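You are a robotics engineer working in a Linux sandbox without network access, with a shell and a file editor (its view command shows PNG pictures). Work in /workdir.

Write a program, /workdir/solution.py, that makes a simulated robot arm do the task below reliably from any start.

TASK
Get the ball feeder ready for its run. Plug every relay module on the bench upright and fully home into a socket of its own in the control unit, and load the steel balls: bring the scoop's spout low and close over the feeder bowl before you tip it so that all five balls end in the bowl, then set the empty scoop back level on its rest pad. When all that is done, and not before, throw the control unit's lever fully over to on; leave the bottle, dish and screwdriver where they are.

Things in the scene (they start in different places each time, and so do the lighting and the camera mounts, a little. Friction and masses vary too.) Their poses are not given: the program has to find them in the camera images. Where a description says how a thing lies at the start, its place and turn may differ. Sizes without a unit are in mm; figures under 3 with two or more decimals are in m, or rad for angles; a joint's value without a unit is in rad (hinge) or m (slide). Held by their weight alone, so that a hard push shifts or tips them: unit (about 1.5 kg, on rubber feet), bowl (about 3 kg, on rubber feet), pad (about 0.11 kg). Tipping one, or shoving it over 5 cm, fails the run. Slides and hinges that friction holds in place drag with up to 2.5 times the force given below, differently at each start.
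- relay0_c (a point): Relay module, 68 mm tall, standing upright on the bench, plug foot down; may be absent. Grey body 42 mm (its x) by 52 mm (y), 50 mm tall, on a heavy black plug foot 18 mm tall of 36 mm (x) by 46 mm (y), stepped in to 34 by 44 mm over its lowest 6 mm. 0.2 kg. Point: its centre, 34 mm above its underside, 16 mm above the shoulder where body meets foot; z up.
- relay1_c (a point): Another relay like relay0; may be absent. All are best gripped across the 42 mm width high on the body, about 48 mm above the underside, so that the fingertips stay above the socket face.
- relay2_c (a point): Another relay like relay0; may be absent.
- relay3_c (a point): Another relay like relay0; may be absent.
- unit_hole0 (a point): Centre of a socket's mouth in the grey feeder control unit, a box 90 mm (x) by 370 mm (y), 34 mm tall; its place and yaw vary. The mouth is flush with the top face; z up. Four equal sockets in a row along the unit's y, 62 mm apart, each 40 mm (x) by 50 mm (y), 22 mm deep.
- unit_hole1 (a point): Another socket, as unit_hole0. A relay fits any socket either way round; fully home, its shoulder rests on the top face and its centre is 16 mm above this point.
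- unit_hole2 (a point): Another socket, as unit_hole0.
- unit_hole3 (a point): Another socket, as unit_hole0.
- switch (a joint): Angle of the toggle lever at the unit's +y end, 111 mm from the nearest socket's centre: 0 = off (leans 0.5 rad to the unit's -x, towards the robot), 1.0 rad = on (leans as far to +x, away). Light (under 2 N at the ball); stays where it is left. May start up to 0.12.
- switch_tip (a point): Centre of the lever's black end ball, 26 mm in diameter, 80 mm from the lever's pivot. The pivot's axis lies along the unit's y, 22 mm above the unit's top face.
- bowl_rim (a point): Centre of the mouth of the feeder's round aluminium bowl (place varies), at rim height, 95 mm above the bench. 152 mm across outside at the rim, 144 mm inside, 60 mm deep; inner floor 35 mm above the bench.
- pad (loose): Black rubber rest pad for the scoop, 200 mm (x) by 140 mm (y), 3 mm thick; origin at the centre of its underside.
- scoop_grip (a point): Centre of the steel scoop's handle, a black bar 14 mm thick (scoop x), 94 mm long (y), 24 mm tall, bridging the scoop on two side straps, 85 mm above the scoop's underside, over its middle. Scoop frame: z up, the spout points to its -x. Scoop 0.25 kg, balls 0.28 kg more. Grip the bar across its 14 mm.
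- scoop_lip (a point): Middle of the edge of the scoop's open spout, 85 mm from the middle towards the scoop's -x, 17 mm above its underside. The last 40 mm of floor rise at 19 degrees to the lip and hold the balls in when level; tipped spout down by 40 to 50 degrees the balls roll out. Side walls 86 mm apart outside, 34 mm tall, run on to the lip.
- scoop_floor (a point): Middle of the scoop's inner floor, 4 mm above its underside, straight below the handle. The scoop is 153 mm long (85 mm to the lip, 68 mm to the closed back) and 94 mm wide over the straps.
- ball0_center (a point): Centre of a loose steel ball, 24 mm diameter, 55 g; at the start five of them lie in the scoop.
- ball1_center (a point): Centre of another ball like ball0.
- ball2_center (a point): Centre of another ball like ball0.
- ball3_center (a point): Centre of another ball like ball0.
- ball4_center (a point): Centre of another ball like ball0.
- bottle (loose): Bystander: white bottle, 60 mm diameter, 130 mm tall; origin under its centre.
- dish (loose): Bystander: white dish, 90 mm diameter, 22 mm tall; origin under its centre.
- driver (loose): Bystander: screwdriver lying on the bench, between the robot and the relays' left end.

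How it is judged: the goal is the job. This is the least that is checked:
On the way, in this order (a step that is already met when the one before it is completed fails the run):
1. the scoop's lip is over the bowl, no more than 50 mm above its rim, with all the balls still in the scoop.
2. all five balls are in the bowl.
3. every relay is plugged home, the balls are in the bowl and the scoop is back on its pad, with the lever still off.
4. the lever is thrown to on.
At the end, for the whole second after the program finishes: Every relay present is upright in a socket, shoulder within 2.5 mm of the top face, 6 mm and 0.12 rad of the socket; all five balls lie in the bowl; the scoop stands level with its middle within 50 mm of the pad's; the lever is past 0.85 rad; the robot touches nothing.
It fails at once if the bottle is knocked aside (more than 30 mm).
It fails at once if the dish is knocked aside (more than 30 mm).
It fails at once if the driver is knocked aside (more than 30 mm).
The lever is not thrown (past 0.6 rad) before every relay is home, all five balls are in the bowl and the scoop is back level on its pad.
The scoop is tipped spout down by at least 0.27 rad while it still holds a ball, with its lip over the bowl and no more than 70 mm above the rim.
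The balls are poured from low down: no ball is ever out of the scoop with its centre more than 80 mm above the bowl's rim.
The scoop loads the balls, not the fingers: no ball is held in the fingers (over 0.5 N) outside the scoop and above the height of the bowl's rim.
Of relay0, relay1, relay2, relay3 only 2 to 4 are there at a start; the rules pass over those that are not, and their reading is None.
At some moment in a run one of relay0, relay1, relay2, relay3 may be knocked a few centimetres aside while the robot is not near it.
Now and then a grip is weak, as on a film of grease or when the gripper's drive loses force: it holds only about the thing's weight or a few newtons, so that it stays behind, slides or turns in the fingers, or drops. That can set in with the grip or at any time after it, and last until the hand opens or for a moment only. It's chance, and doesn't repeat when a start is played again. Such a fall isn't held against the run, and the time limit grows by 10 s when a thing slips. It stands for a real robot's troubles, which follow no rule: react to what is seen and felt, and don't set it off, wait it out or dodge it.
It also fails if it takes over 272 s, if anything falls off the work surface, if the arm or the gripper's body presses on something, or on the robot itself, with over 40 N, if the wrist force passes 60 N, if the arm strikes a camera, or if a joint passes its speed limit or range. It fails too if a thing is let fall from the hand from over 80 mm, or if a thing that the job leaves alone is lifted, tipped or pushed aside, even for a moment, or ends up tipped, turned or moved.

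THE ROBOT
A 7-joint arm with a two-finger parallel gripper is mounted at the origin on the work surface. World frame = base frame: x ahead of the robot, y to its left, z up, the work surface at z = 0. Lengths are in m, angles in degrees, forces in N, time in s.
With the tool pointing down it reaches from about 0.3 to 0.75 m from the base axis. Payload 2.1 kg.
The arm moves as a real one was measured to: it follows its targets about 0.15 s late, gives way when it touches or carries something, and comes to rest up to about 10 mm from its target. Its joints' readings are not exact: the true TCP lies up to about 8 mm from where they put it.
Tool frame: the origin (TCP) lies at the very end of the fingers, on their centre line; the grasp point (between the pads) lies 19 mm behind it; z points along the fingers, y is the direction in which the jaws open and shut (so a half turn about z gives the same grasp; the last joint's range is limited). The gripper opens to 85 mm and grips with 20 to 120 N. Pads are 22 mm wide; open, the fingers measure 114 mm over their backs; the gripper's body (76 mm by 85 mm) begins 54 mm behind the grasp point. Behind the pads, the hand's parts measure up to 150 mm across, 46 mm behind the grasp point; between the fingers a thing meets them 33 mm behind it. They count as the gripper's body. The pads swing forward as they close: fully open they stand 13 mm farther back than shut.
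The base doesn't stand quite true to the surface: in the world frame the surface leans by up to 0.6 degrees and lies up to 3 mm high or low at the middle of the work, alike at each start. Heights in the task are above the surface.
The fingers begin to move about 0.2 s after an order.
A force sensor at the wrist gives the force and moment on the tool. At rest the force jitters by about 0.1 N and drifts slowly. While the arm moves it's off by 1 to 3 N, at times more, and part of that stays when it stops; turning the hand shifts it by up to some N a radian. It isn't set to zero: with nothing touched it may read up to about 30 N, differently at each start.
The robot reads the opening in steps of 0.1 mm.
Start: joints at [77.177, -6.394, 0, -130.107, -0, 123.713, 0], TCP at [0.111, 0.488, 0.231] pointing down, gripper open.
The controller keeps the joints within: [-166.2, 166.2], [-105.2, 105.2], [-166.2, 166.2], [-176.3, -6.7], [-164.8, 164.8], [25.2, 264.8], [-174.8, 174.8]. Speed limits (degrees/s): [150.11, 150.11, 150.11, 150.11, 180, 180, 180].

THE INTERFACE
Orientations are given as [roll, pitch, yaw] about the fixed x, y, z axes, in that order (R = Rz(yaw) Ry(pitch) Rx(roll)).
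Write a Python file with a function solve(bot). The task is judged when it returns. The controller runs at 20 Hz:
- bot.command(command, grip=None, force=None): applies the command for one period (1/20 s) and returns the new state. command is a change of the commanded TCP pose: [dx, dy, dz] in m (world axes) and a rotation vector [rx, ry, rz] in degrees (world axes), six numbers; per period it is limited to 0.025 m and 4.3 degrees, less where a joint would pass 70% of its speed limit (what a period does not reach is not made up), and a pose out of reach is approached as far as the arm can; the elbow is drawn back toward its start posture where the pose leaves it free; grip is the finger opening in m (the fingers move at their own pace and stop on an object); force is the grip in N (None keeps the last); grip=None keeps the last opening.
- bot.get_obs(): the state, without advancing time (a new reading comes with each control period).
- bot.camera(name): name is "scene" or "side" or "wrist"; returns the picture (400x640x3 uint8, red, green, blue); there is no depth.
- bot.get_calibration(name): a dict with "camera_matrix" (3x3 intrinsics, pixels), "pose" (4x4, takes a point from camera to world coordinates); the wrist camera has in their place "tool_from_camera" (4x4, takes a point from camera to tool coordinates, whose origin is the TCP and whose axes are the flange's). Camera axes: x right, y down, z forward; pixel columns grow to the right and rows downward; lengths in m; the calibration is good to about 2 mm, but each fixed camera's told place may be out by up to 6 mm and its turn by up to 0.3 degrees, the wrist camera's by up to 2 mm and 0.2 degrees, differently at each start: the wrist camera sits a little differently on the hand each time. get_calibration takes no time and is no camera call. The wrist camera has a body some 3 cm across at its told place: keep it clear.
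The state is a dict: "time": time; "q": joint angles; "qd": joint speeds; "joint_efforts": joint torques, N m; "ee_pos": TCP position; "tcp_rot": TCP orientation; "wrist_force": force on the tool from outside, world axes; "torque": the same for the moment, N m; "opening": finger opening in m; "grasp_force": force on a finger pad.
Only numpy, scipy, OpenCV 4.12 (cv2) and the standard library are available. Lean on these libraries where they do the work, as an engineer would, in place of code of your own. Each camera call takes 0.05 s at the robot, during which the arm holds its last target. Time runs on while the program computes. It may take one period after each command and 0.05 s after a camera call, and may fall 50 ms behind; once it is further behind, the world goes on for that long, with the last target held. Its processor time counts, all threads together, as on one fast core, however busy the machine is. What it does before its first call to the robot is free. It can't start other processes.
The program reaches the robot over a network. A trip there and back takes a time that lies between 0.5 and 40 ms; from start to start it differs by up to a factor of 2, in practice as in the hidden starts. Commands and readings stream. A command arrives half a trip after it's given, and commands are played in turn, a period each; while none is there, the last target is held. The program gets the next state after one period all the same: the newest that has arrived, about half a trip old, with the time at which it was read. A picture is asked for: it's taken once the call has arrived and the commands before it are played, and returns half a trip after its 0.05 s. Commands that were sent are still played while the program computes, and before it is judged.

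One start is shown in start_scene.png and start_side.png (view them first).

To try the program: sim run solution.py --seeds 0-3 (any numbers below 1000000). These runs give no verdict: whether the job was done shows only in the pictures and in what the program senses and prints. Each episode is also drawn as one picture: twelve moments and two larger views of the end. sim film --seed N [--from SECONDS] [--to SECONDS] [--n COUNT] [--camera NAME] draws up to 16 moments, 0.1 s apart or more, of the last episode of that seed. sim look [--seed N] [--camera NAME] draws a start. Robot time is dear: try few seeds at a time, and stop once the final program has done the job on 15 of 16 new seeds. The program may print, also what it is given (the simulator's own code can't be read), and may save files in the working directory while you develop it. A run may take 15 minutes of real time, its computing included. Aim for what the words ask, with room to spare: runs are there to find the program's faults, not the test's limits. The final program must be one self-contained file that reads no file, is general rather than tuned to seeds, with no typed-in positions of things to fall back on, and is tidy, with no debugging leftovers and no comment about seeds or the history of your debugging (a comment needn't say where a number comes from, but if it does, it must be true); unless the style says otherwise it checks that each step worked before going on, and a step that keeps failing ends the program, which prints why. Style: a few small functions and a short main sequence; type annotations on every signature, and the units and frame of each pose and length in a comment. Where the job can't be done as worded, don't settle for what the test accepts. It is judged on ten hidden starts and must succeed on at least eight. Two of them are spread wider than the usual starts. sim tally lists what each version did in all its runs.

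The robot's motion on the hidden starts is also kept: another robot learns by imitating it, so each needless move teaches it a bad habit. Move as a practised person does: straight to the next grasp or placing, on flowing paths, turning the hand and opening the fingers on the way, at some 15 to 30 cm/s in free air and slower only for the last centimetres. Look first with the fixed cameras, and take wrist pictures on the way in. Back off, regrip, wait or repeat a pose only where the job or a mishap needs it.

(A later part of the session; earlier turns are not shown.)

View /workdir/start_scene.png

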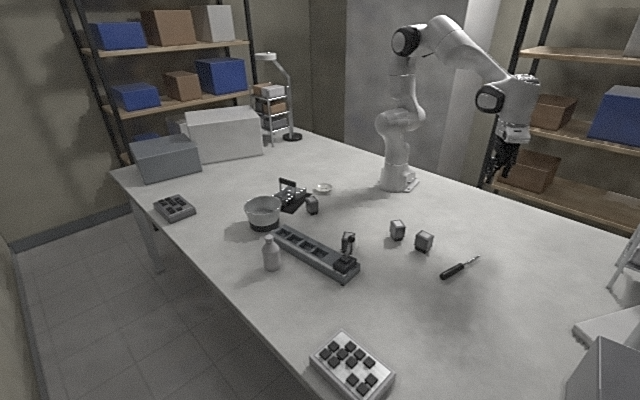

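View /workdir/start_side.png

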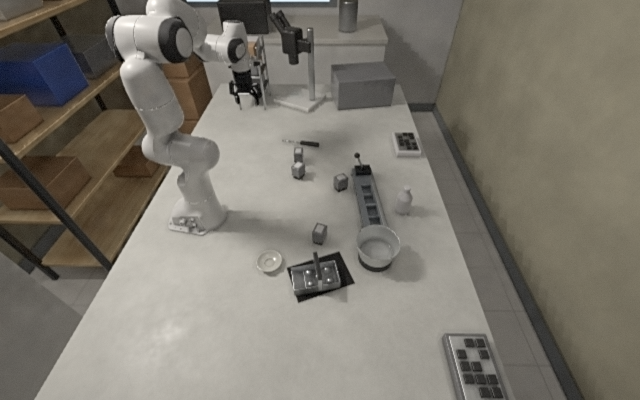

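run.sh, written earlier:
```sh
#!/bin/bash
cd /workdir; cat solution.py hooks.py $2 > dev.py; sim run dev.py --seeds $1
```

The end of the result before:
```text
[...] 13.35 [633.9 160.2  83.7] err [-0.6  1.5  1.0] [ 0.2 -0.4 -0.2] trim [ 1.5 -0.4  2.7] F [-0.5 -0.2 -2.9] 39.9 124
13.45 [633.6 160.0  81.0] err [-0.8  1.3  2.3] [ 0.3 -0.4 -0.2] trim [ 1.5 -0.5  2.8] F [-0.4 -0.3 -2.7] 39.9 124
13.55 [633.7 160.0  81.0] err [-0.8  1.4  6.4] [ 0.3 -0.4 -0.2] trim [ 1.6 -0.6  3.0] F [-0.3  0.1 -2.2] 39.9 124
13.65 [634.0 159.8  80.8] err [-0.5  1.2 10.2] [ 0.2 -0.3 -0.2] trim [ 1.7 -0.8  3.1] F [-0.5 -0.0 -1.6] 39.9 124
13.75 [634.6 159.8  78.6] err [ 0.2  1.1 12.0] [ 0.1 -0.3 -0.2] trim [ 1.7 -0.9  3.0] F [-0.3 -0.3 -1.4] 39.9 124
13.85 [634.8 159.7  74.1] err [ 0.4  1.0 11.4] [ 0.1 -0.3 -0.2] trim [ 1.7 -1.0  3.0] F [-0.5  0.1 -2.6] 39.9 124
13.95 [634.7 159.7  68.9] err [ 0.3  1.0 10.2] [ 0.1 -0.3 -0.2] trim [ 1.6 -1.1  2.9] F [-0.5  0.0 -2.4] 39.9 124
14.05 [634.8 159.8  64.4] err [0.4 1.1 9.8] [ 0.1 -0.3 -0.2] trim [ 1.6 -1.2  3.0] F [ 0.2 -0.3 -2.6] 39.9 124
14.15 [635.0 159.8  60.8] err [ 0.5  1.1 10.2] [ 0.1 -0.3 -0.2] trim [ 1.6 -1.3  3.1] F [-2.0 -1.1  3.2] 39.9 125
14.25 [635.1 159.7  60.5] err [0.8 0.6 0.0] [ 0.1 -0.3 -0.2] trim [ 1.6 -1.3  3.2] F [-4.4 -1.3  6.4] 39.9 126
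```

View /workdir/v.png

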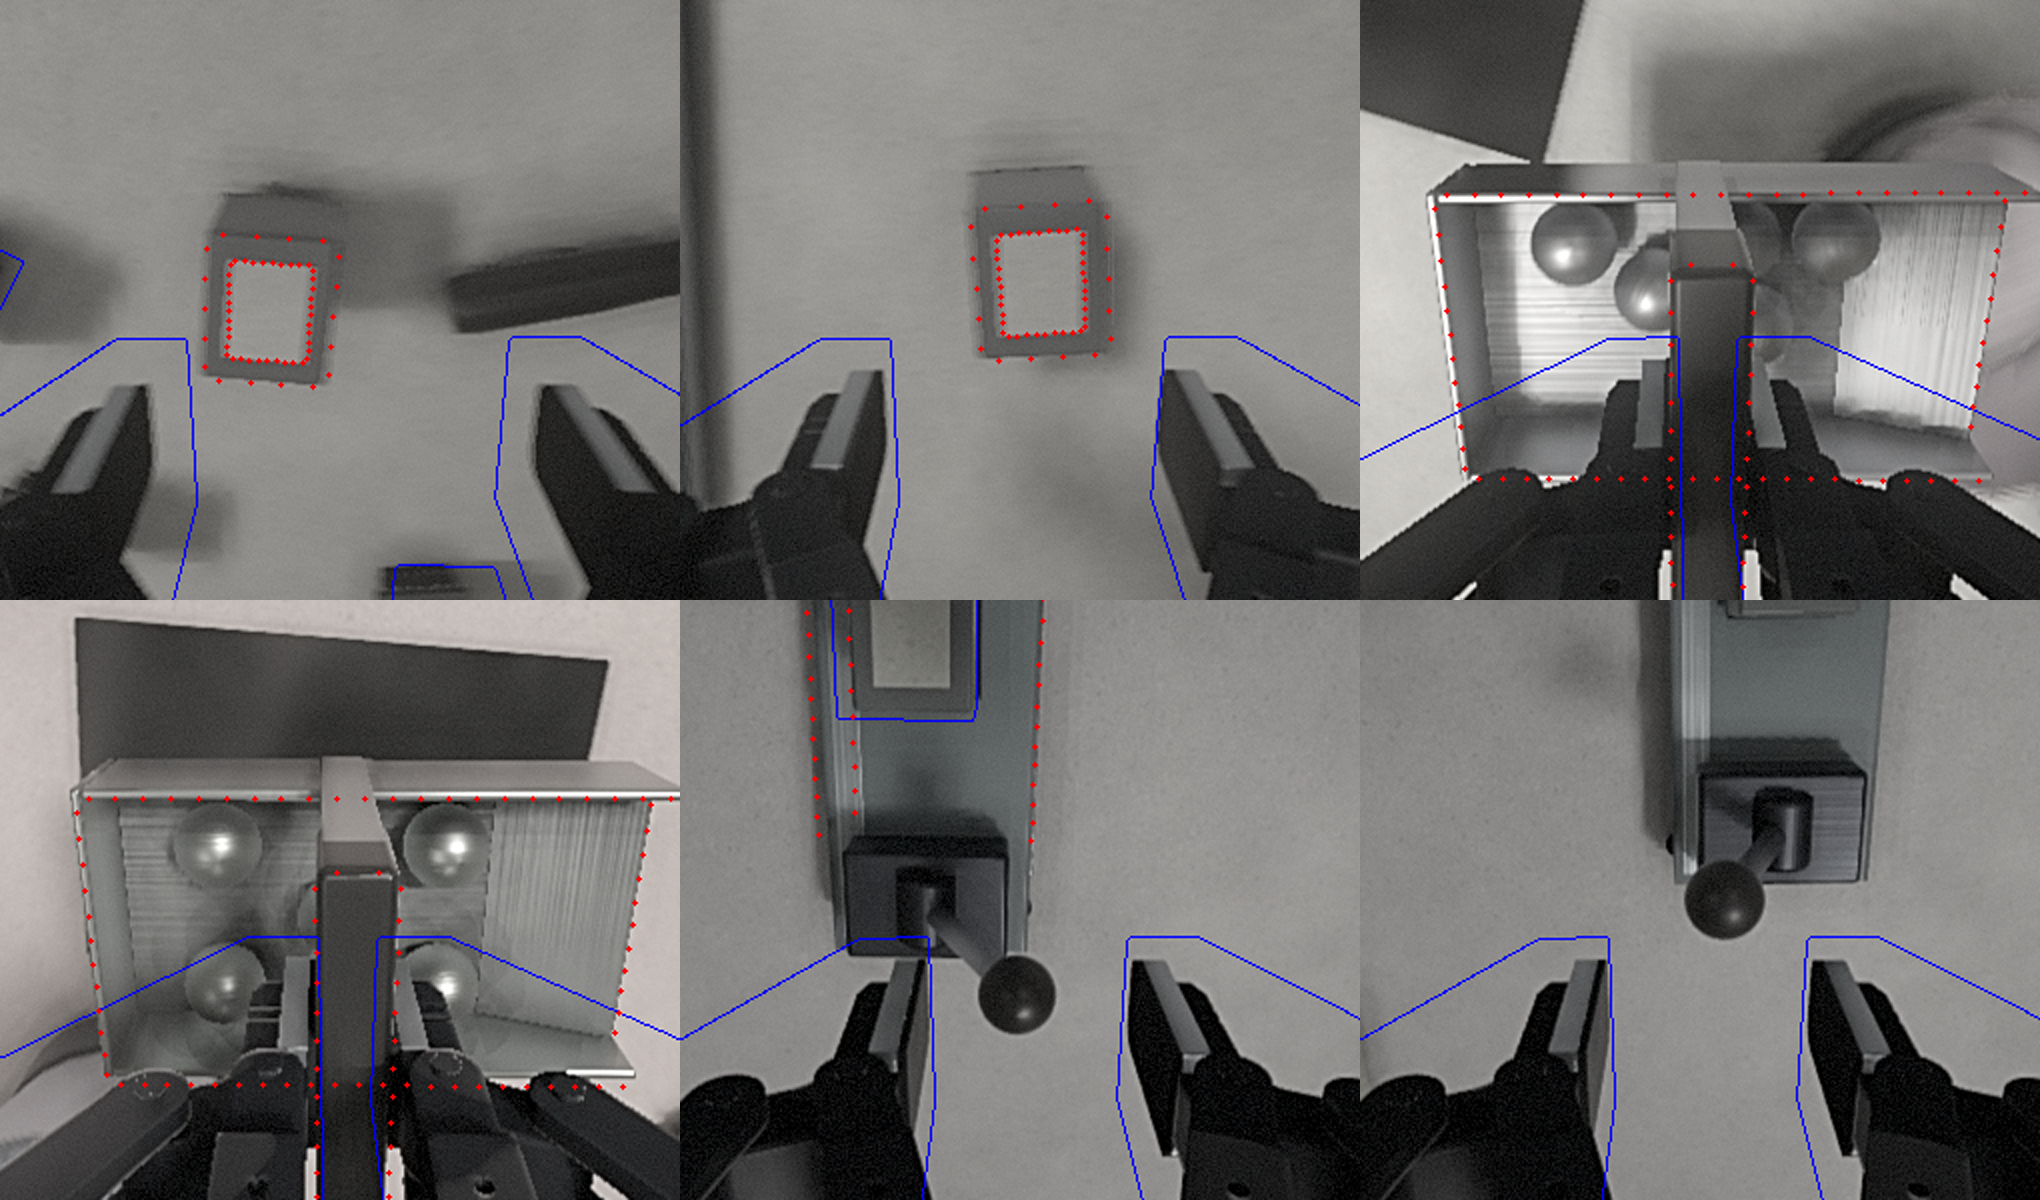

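```bash
cd /workdir; python3 - <<'E'
exec(open('ed.py').read())
between("UNIT_SIDES =","BOWL = ","")
rep("    poured: bool = False\n","    poured: bool = False\n    lever: Array | None = None  # the unit's pose as measured at the socket next to the lever\n")
rep("        return apply(self.unit, PIVOT + LEVER_ARM *","        unit = self.unit if self.lever is None else self.lever\n        return apply(unit, PIVOT + LEVER_ARM *")
rep("            scene.unit = unit\n        # Each","            scene.unit = unit\n            scene.lever = unit if y == SOCKET_Y[0] else scene.lever\n        # Each")
between("    robot.move(above_knob(scene, 0, 0.06))\n    robot.wait","    if robot.press(above_knob",'''    robot.move(above_knob(scene, 0, 0.06))
    robot.move(above_knob(scene, 0, 0.04), CAREFUL)
    angle = 0.0
    if again:
        robot.settle(0.004)
        angle = knob_angle(robot.look())
        robot.move(above_knob(scene, angle, 0.04), CAREFUL)
''')
s=s.replace("angle, -0.012)","angle, -0.016)")
rep("pushing(1.01)","pushing(1.03)")
rep("0.1, 6.0, 0.012)","0.1, 6.0, 0.01)")
rep("return relay if share > 0.75 else None","return relay if share > 0.6 else None")
rep("    robot.wait(0.15)\n    relay, share","    robot.wait(0.2)\n    relay, share")
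rep("def locate_held(view: View, model: Array, held: Array)","def locate_held(view: View, model: Array, held: Array)")
rep("    if merit < 0.5:","    if merit < (0.55 if model is LABEL else 0.35):  # the scoop's thin walls show double edges")
rep("locate(robot.look(), SCOOP, hand_pose(robot.hand) @ held, 0.01, 0.05)\n        if share < 0.5","locate(robot.look(), SCOOP_ON_PAD, hand_pose(robot.hand) @ held, 0.01, 0.05)\n        if share < 0.4")
rep("home[2] + 0.007","home[2] + 0.008")
rep("[2, 3]) < 0.005:","[2, 3]) < 0.007:")
save()
E
cat > t7.py <<'E'
from show import *
import glob
from scipy.ndimage import maximum_filter
t=[]
for f in sorted(glob.glob('data/r_2[2-9]*.pkl')):
    L=load(f); n=[x for x in L['notes'] if 'count_balls' in x]
    if not n: continue
    tt=float(n[0].split()[0]); i=min(range(len(L['views'])),key=lambda i:abs(L['views'][i]['b']['time']-tt)); V=view(L['views'][i])
    bowl=[x[3] for x in L['fits'] if len(x[1])==96][0]; g=S.Grid.about(bowl[:2,3],.07,.001)
    plan=cv2.GaussianBlur(V.plan(g.corner,g.shape,bowl[2,3]+.056,.001),(0,0),1.0); gl=plan-cv2.dilate(plan,cv2.circle(np.zeros((17,17),'u1'),(8,8),8,1))
    ij=np.argwhere((gl==maximum_filter(gl,21))&(gl>.02)&g.near(bowl[:2,3],.055)); ij=sorted(ij,key=lambda p:-gl[tuple(p)])
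    print(f,[round(float(gl[tuple(p)]),2) for p in ij])
    im=cv2.cvtColor(np.clip((np.exp(V.plan(g.corner,(420,420),.056+bowl[2,3],.001/3))-15)*1.3,0,255).astype('u1'),cv2.COLOR_GRAY2RGB)
    for k,p in enumerate(ij): cv2.putText(im,'%d'%k,(int(p[1]*3)+4,int(p[0]*3)-4),0,.6,(255,0,0),2)
    t.append(im)
sheet(t[-16:],4)
E
python3 t7.py
```

View /workdir/v.png

```text
data/r_22180554.pkl [0.55, 0.51, 0.41, 0.31, 0.27, 0.04]
data/r_22188896.pkl [0.49, 0.48, 0.35, 0.24, 0.21, 0.08, 0.03]
data/r_22192781.pkl [0.57, 0.57, 0.53, 0.2, 0.17, 0.04]
data/r_22197826.pkl [0.43, 0.41, 0.39, 0.27, 0.27, 0.05, 0.03, 0.03]
data/r_22844707.pkl [0.59, 0.53, 0.53, 0.53, 0.52, 0.05]
data/r_22859925.pkl [0.57, 0.56, 0.49, 0.37, 0.3]
data/r_22908148.pkl [0.5, 0.49, 0.45, 0.42, 0.36, 0.06]
data/r_22908290.pkl [0.51, 0.48, 0.44, 0.41, 0.18]
data/r_22961838.pkl [0.54, 0.47, 0.46, 0.44, 0.38, 0.03]
data/r_22964259.pkl [0.49, 0.46, 0.46, 0.45, 0.39, 0.04, 0.03]
data/r_23040390.pkl [0.64, 0.64, 0.61, 0.54, 0.41, 0.03, 0.02]
data/r_23089714.pkl [0.6, 0.59, 0.57, 0.54, 0.47, 0.05, 0.05, 0.02]
```

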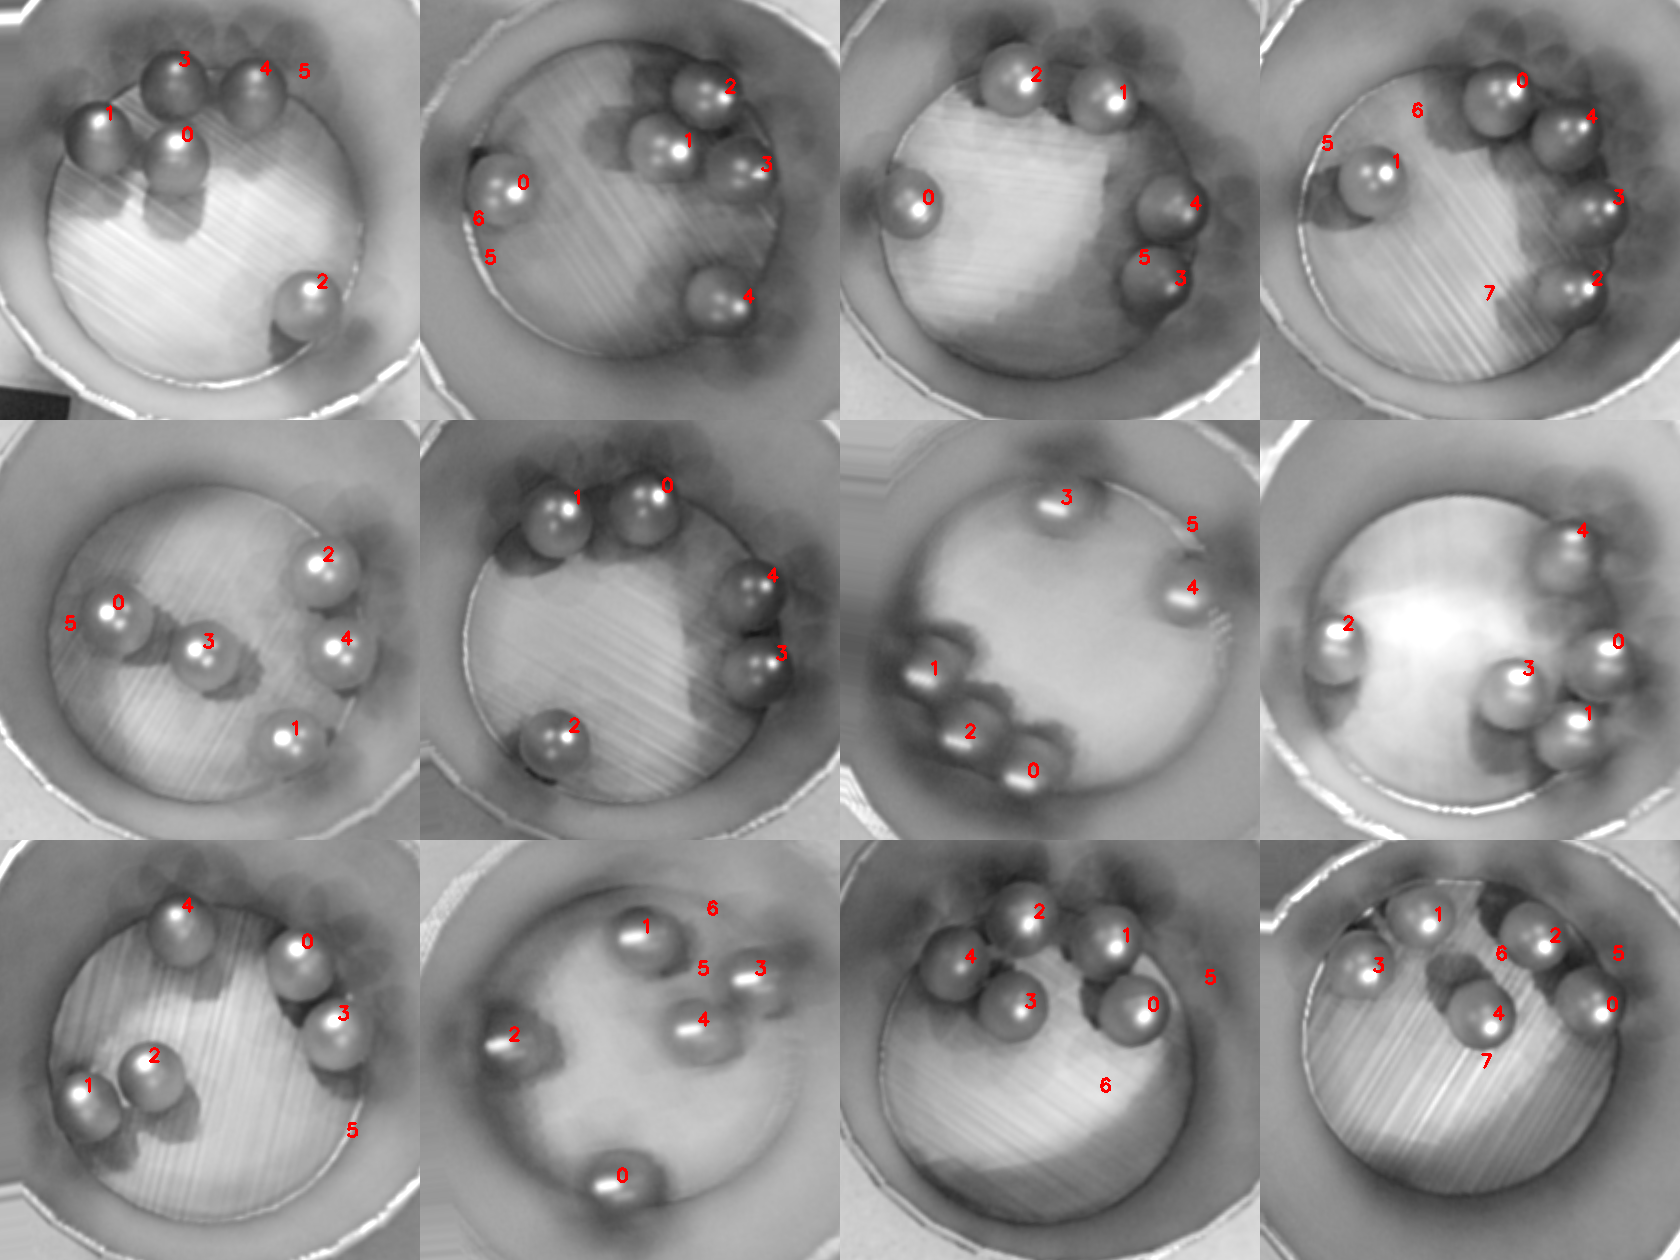

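```bash
cd /workdir; sed -i 's/(glint > 0.04) \& grid.near(bowl\[:2, 3\], 0.055)/(glint > 0.08) \& grid.near(bowl[:2, 3], 0.06)/' solution.py; sed -i 's/randint(12,70)/randint(62,135)/; s/_R\[0\].width+.004/_R[0].width+.002/' inj_scoop.py; ./run.sh 23-26 inj_scoop.py > log2.txt; grep -v 'PAD\|BOWL\|held\|drawn' log2.txt; python3 - <<'E'
from show import *
import re
o=[]
for n in re.findall(r'saved (\S+)',open('log2.txt').read()):
    L=load(n); t=[float(x.split()[0]) for x in L['notes'] if 'INJECT' in x][0]
    o.append(tile(L,[i for i,v in enumerate(L['views']) if v['a']['time']>t+.5][0]))
sheet(o,2)
E
```

View /workdir/v.png

```text
seed 23: ran (26.46 s, 1.35 s of it while the program computed)
  peaks (forces smoothed over 0.04 s; joint_speed as a share of its limit): {'wrist_N': 13.09, 'joint_speed': 0.45}
  printed:
    0.10 find_relays 3
    11.18 INJECT [ 0.634 -0.174  0.2    2.496 -0.001  0.237]
    11.43 SLACK 1
    15.32 press True [ 1.1  1.5 24.2]
    load_balls: the scoop is not on its pad
    16.68 locate SCOOP [ 526.5 -263.7    9.1] y17.8 t0.7 s0.97 d[-3. -3.  5.]
    20.66 press True [ 0.3 -0.3 15. ]
    22.71 count_balls 2
    23.51 count_balls 2
    24.16 count_balls 2
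    25.16 count_balls 2
    Stopped: only 2 of the five balls are in the bowl.
    saved data/r_23255085.pkl
seed 24: ran (23.06 s, 1.15 s of it while the program computed)
  peaks (forces smoothed over 0.04 s; joint_speed as a share of its limit): {'wrist_N': 10.35, 'joint_speed': 0.49}
  printed:
    0.10 find_relays 3
    7.38 SLACK 18
    load_balls: the fingers lost their hold
    8.98 locate SCOOP [ 464.8 -327.4    7.5] y10.2 t0.3 s0.89 d[-0. -2.  4.]
    19.56 press True [ 0.9 -0.5 15.6]
    21.76 count_balls 5
    Stopped: test end.
    saved data/r_23270816.pkl
seed 25: stopped at 16.56 s: the force at the wrist passed 60 N (16.56 s, 0.57 s of it while the program computed)
  peaks (forces smoothed over 0.04 s; joint_speed as a share of its limit): {'wrist_N': 60.08, 'joint_speed': 0.51}
  printed:
    0.10 find_relays 2
    10.62 INJECT [ 0.44  -0.263  0.194  2.725 -0.004  0.025]
    10.88 SLACK 0
    16.52 press True [-9.4 -3.5 53.3]
    saved data/r_23238145.pkl
seed 26: ran (15.11 s, 1.4 s of it while the program computed)
  peaks (forces smoothed over 0.04 s; joint_speed as a share of its limit): {'wrist_N': 6.38, 'joint_speed': 0.44}
  printed:
    0.10 find_relays 4
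    10.75 INJECT [ 0.659 -0.331  0.183  2.979  0.005  0.071]
    11.00 SLACK 0
    load_balls: the fingers lost their hold
    13.15 locate SCOOP [ 646.7 -227.7   10.1] y-91.9 t1.3 s0.41 d[-10.  92.   5.]
    load_balls: cannot make out the scoop
    13.29 locate SCOOP [ 629.3 -222.1    3.4] y120.9 t2.6 s0.40 d[-28.  98.  -2.]
    load_balls: cannot make out the scoop
    13.43 locate SCOOP [ 637.  -221.3    7.8] y119.1 t1.6 s0.39 d[-20.  98.   2.]
    load_balls: cannot make out the scoop
    13.64 locate SCOOP [ 636.7 -221.5    6.7] y119.3 t1.4 s0.39 d[-20.  98.   1.]
    load_balls: cannot make out the scoop
    Stopped: load_balls went wrong 5 times.
    saved data/r_23245383.pkl
4 run
Traceback (most recent call last):
  File "<stdin>", line 5, in <module>
IndexError: list index out of range
```

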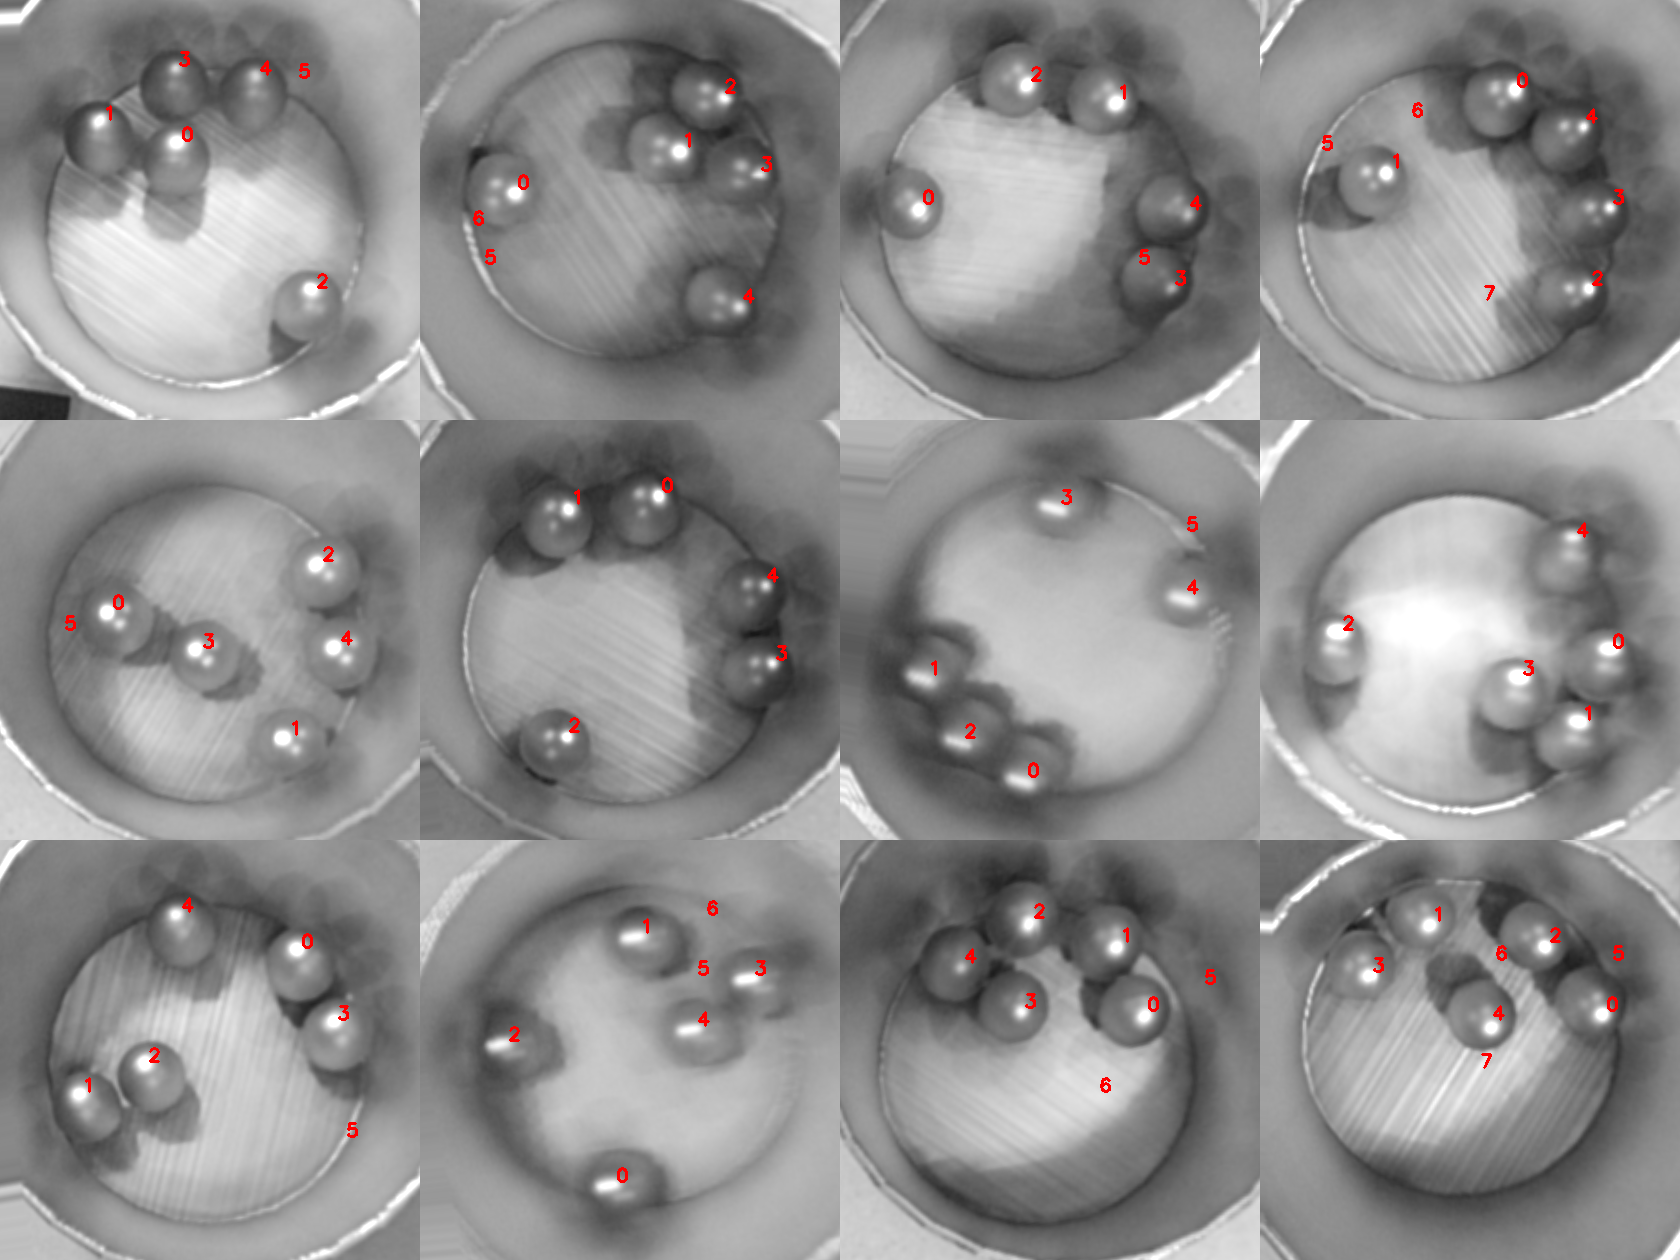

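```bash
cd /workdir; sim film --seed 23 --from 11.2 --to 15.6 --n 8 --camera wrist; sim film --seed 25 --from 10.6 --to 16.5 --n 8 --camera wrist; python3 trace.py 23238145 10.6 16.6 4; python3 sh2.py 23245383:13.15 23255085:16.68,25.16
```

View /workdir/v.png

```text
picture: /workdir/pics/part_0_23.png
picture: /workdir/pics/part_1_25.png
10.72 [ 439.9 -258.6  195.2] err [ 1.5 -6.6 -3.1] [ 6.5 -0.3  0.1] trim [ 1.4 -2.3  7.0] F [-0.2 -0.2 -2.2] 13.3 60
10.93 [ 438.5 -251.6  198.1] err [ 0.2 -6.3 -2.3] [ 6.5 -0.0  0.0] trim [ 1.3 -2.7  6.9] F [ 0.1  0.7 -2.0] 16.1 9
11.12 [ 438.2 -245.7  200.4] err [ 0.1 -7.2 -1.7] [ 6.5  0.0 -0.1] trim [ 1.3 -3.2  6.7] F [ 0.1 -0.2 -2.3] 8.2 116
11.32 [ 437.1 -240.5  201.7] err [-0.8 -9.0 -1.6] [ 6.4 -0.0 -0.1] trim [ 1.4 -3.5  6.6] F [-0.2  0.2 -2.3] 8.1 117
11.53 [ 436.5 -235.5  203.5] err [-1.3 -5.7 -0.0] [ 3.0 -0.1 -0.2] trim [ 1.7 -3.5  6.5] F [ 0.1 -0.2 -1.7] 8.1 117
11.72 [ 438.1 -230.1  202.1] err [ 0.3 -0.3 -1.5] [ 0.2 -0.2 -0.1] trim [ 1.9 -3.3  6.5] F [ 0.4  0.8 -2.0] 8.1 117
11.93 [ 438.7 -229.9  202.4] err [ 0.9 -0.2 -1.1] [ 0.0 -0.3 -0.1] trim [ 1.7 -3.3  6.8] F [ 0.1  0.0 -2.0] 8.1 117
12.12 [ 438.5 -230.3  202.4] err [0.6 3.4 0.1] [-2.6 -0.3 -0.1] trim [ 1.6 -3.2  7.0] F [-0.0  0.2 -1.9] 8.1 117
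12.32 [ 438.5 -231.6  202.1] err [ 0.1 17.8  5.0] [-12.6  -0.2  -0.1] trim [ 1.4 -3.1  7.3] F [-0.1  1.7 -2.3] 8.1 117
12.53 [ 437.9 -242.3  200.6] err [-0.9 22.8  8.6] [-15.7   0.2  -0.3] trim [ 1.4 -3.2  7.3] F [ 0.0  1.2 -0.0] 8.1 117
12.72 [ 435.4 -259.5  198.3] err [-3.7 17.5 14.1] [-15.9   0.2  -0.3] trim [ 1.6 -3.3  6.9] F [ 0.5 -0.5 -1.5] 8.1 117
12.93 [ 439.5 -272.9  193.0] err [ 0.1 16.0 16.6] [-16.6  -0.4   0.0] trim [ 2.0 -3.2  6.1] F [-2.0  0.2  3.3] 8.1 118
13.12 [ 440.5 -290.3  188.0] err [-13.6   9.6  11.6] [ -6.4  -0.2 -14.3] trim [ 1.8 -2.8  5.0] F [-0.0 -0.8  3.1] 8.1 118
13.32 [ 450.4 -303.5  182.5] err [-18.3   7.6   6.1] [ -0.8   0.1 -20.2] trim [ 1.7 -1.7  3.7] F [-0.5 -1.7  4.0] 8.1 118
13.53 [ 466.9 -309.1  180.3] err [-16.5  13.1   3.9] [ -0.5  -0.0 -20.0] trim [ 1.2 -0.8  3.0] F [ 0.2 -0.1  2.5] 8.1 118
13.72 [ 479.4 -316.8  178.6] err [-18.7  16.3   2.2] [ -0.3   0.1 -20.0] trim [ 0.8 -0.8  2.5] F [-0.0  0.7 -0.7] 8.1 117
13.93 [ 492.5 -329.1  175.9] err [-20.2  15.2  -0.5] [ -0.0   0.2 -20.0] trim [ 0.7 -0.9  2.3] F [-0.6 -0.5 -2.2] 8.1 117
14.12 [ 507.6 -338.8  174.4] err [-19.8  16.5  -2.0] [  0.1  -0.1 -20.0] trim [ 0.7 -0.9  2.5] F [-0.2  0.4 -2.0] 8.1 117
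14.32 [ 522.5 -349.4  175.6] err [-19.6  16.9  -0.8] [ -0.0  -0.1 -19.9] trim [ 0.6 -1.2  2.8] F [ 0.3  0.8 -1.3] 8.1 117
14.53 [ 536.5 -360.7  175.7] err [-20.2  16.7  -0.7] [  0.0  -0.1 -19.9] trim [ 0.6 -1.4  2.9] F [ 0.2  0.0 -1.2] 8.1 117
14.72 [ 551.1 -371.6  175.1] err [-9.3  8.6 22.2] [ 0.0 -0.1 -9.1] trim [ 0.6 -1.6  3.0] F [ 0.1 -0.8 -1.8] 8.1 117
14.93 [ 558.7 -378.9  161.8] err [-1.7  1.3 40.3] [-0.2 -0.3 -0.4] trim [ 0.6 -1.8  3.2] F [ 0.9 -0.1 -1.1] 8.1 117
15.12 [ 559.4 -379.2  132.2] err [-1.0  0.9 42.1] [-0.3 -0.4  0.1] trim [ 0.7 -1.9  3.3] F [ 0.1 -0.1 -1.9] 8.1 117
15.32 [ 556.6 -381.5  114.4] err [-3.7 -1.3 32.1] [ 0.0 -0.4  0.2] trim [ 0.9 -2.0  3.3] F [-7.9  1.9 18.0] 8.1 123
15.53 [ 554.5 -381.6  112.6] err [-5.9 -1.4 30.4] [ 0.2 -0.6  0.1] trim [ 1.5 -1.8  0.1] F [-11.7   1.3  30.3] 8.1 125
15.72 [ 551.7 -383.2  110.7] err [-8.7 -3.0 28.4] [ 0.3 -0.7 -0.1] trim [ 2.9 -1.4 -5.7] F [-16.2   1.2  40.4] 8.1 128
15.93 [ 551.1 -383.5  110.1] err [-9.2 -3.3 27.9] [ 0.4 -0.7 -0.2] trim [  4.7  -0.8 -11.3] F [-18.4   1.5  44.5] 8.1 129
16.12 [ 550.8 -383.7  109.7] err [-9.6 -3.5 27.5] [ 0.4 -0.6 -0.2] trim [  6.6  -0.1 -15.0] F [-20.5   1.2  48.7] 8.1 130
16.32 [ 550.8 -383.7  109.6] err [-9.5 -3.5 33.4] [ 0.5 -0.6 -0.1] trim [  8.5   0.6 -15.0] F [-22.0   1.1  51.3] 8.1 130
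16.52 [ 551.0 -383.7  109.6] err [-9.4 -3.5 41.3] [ 0.6 -0.5 -0.1] trim [ 10.3   1.3 -15.0] F [-23.8   1.2  55.2] 8.1 131
```

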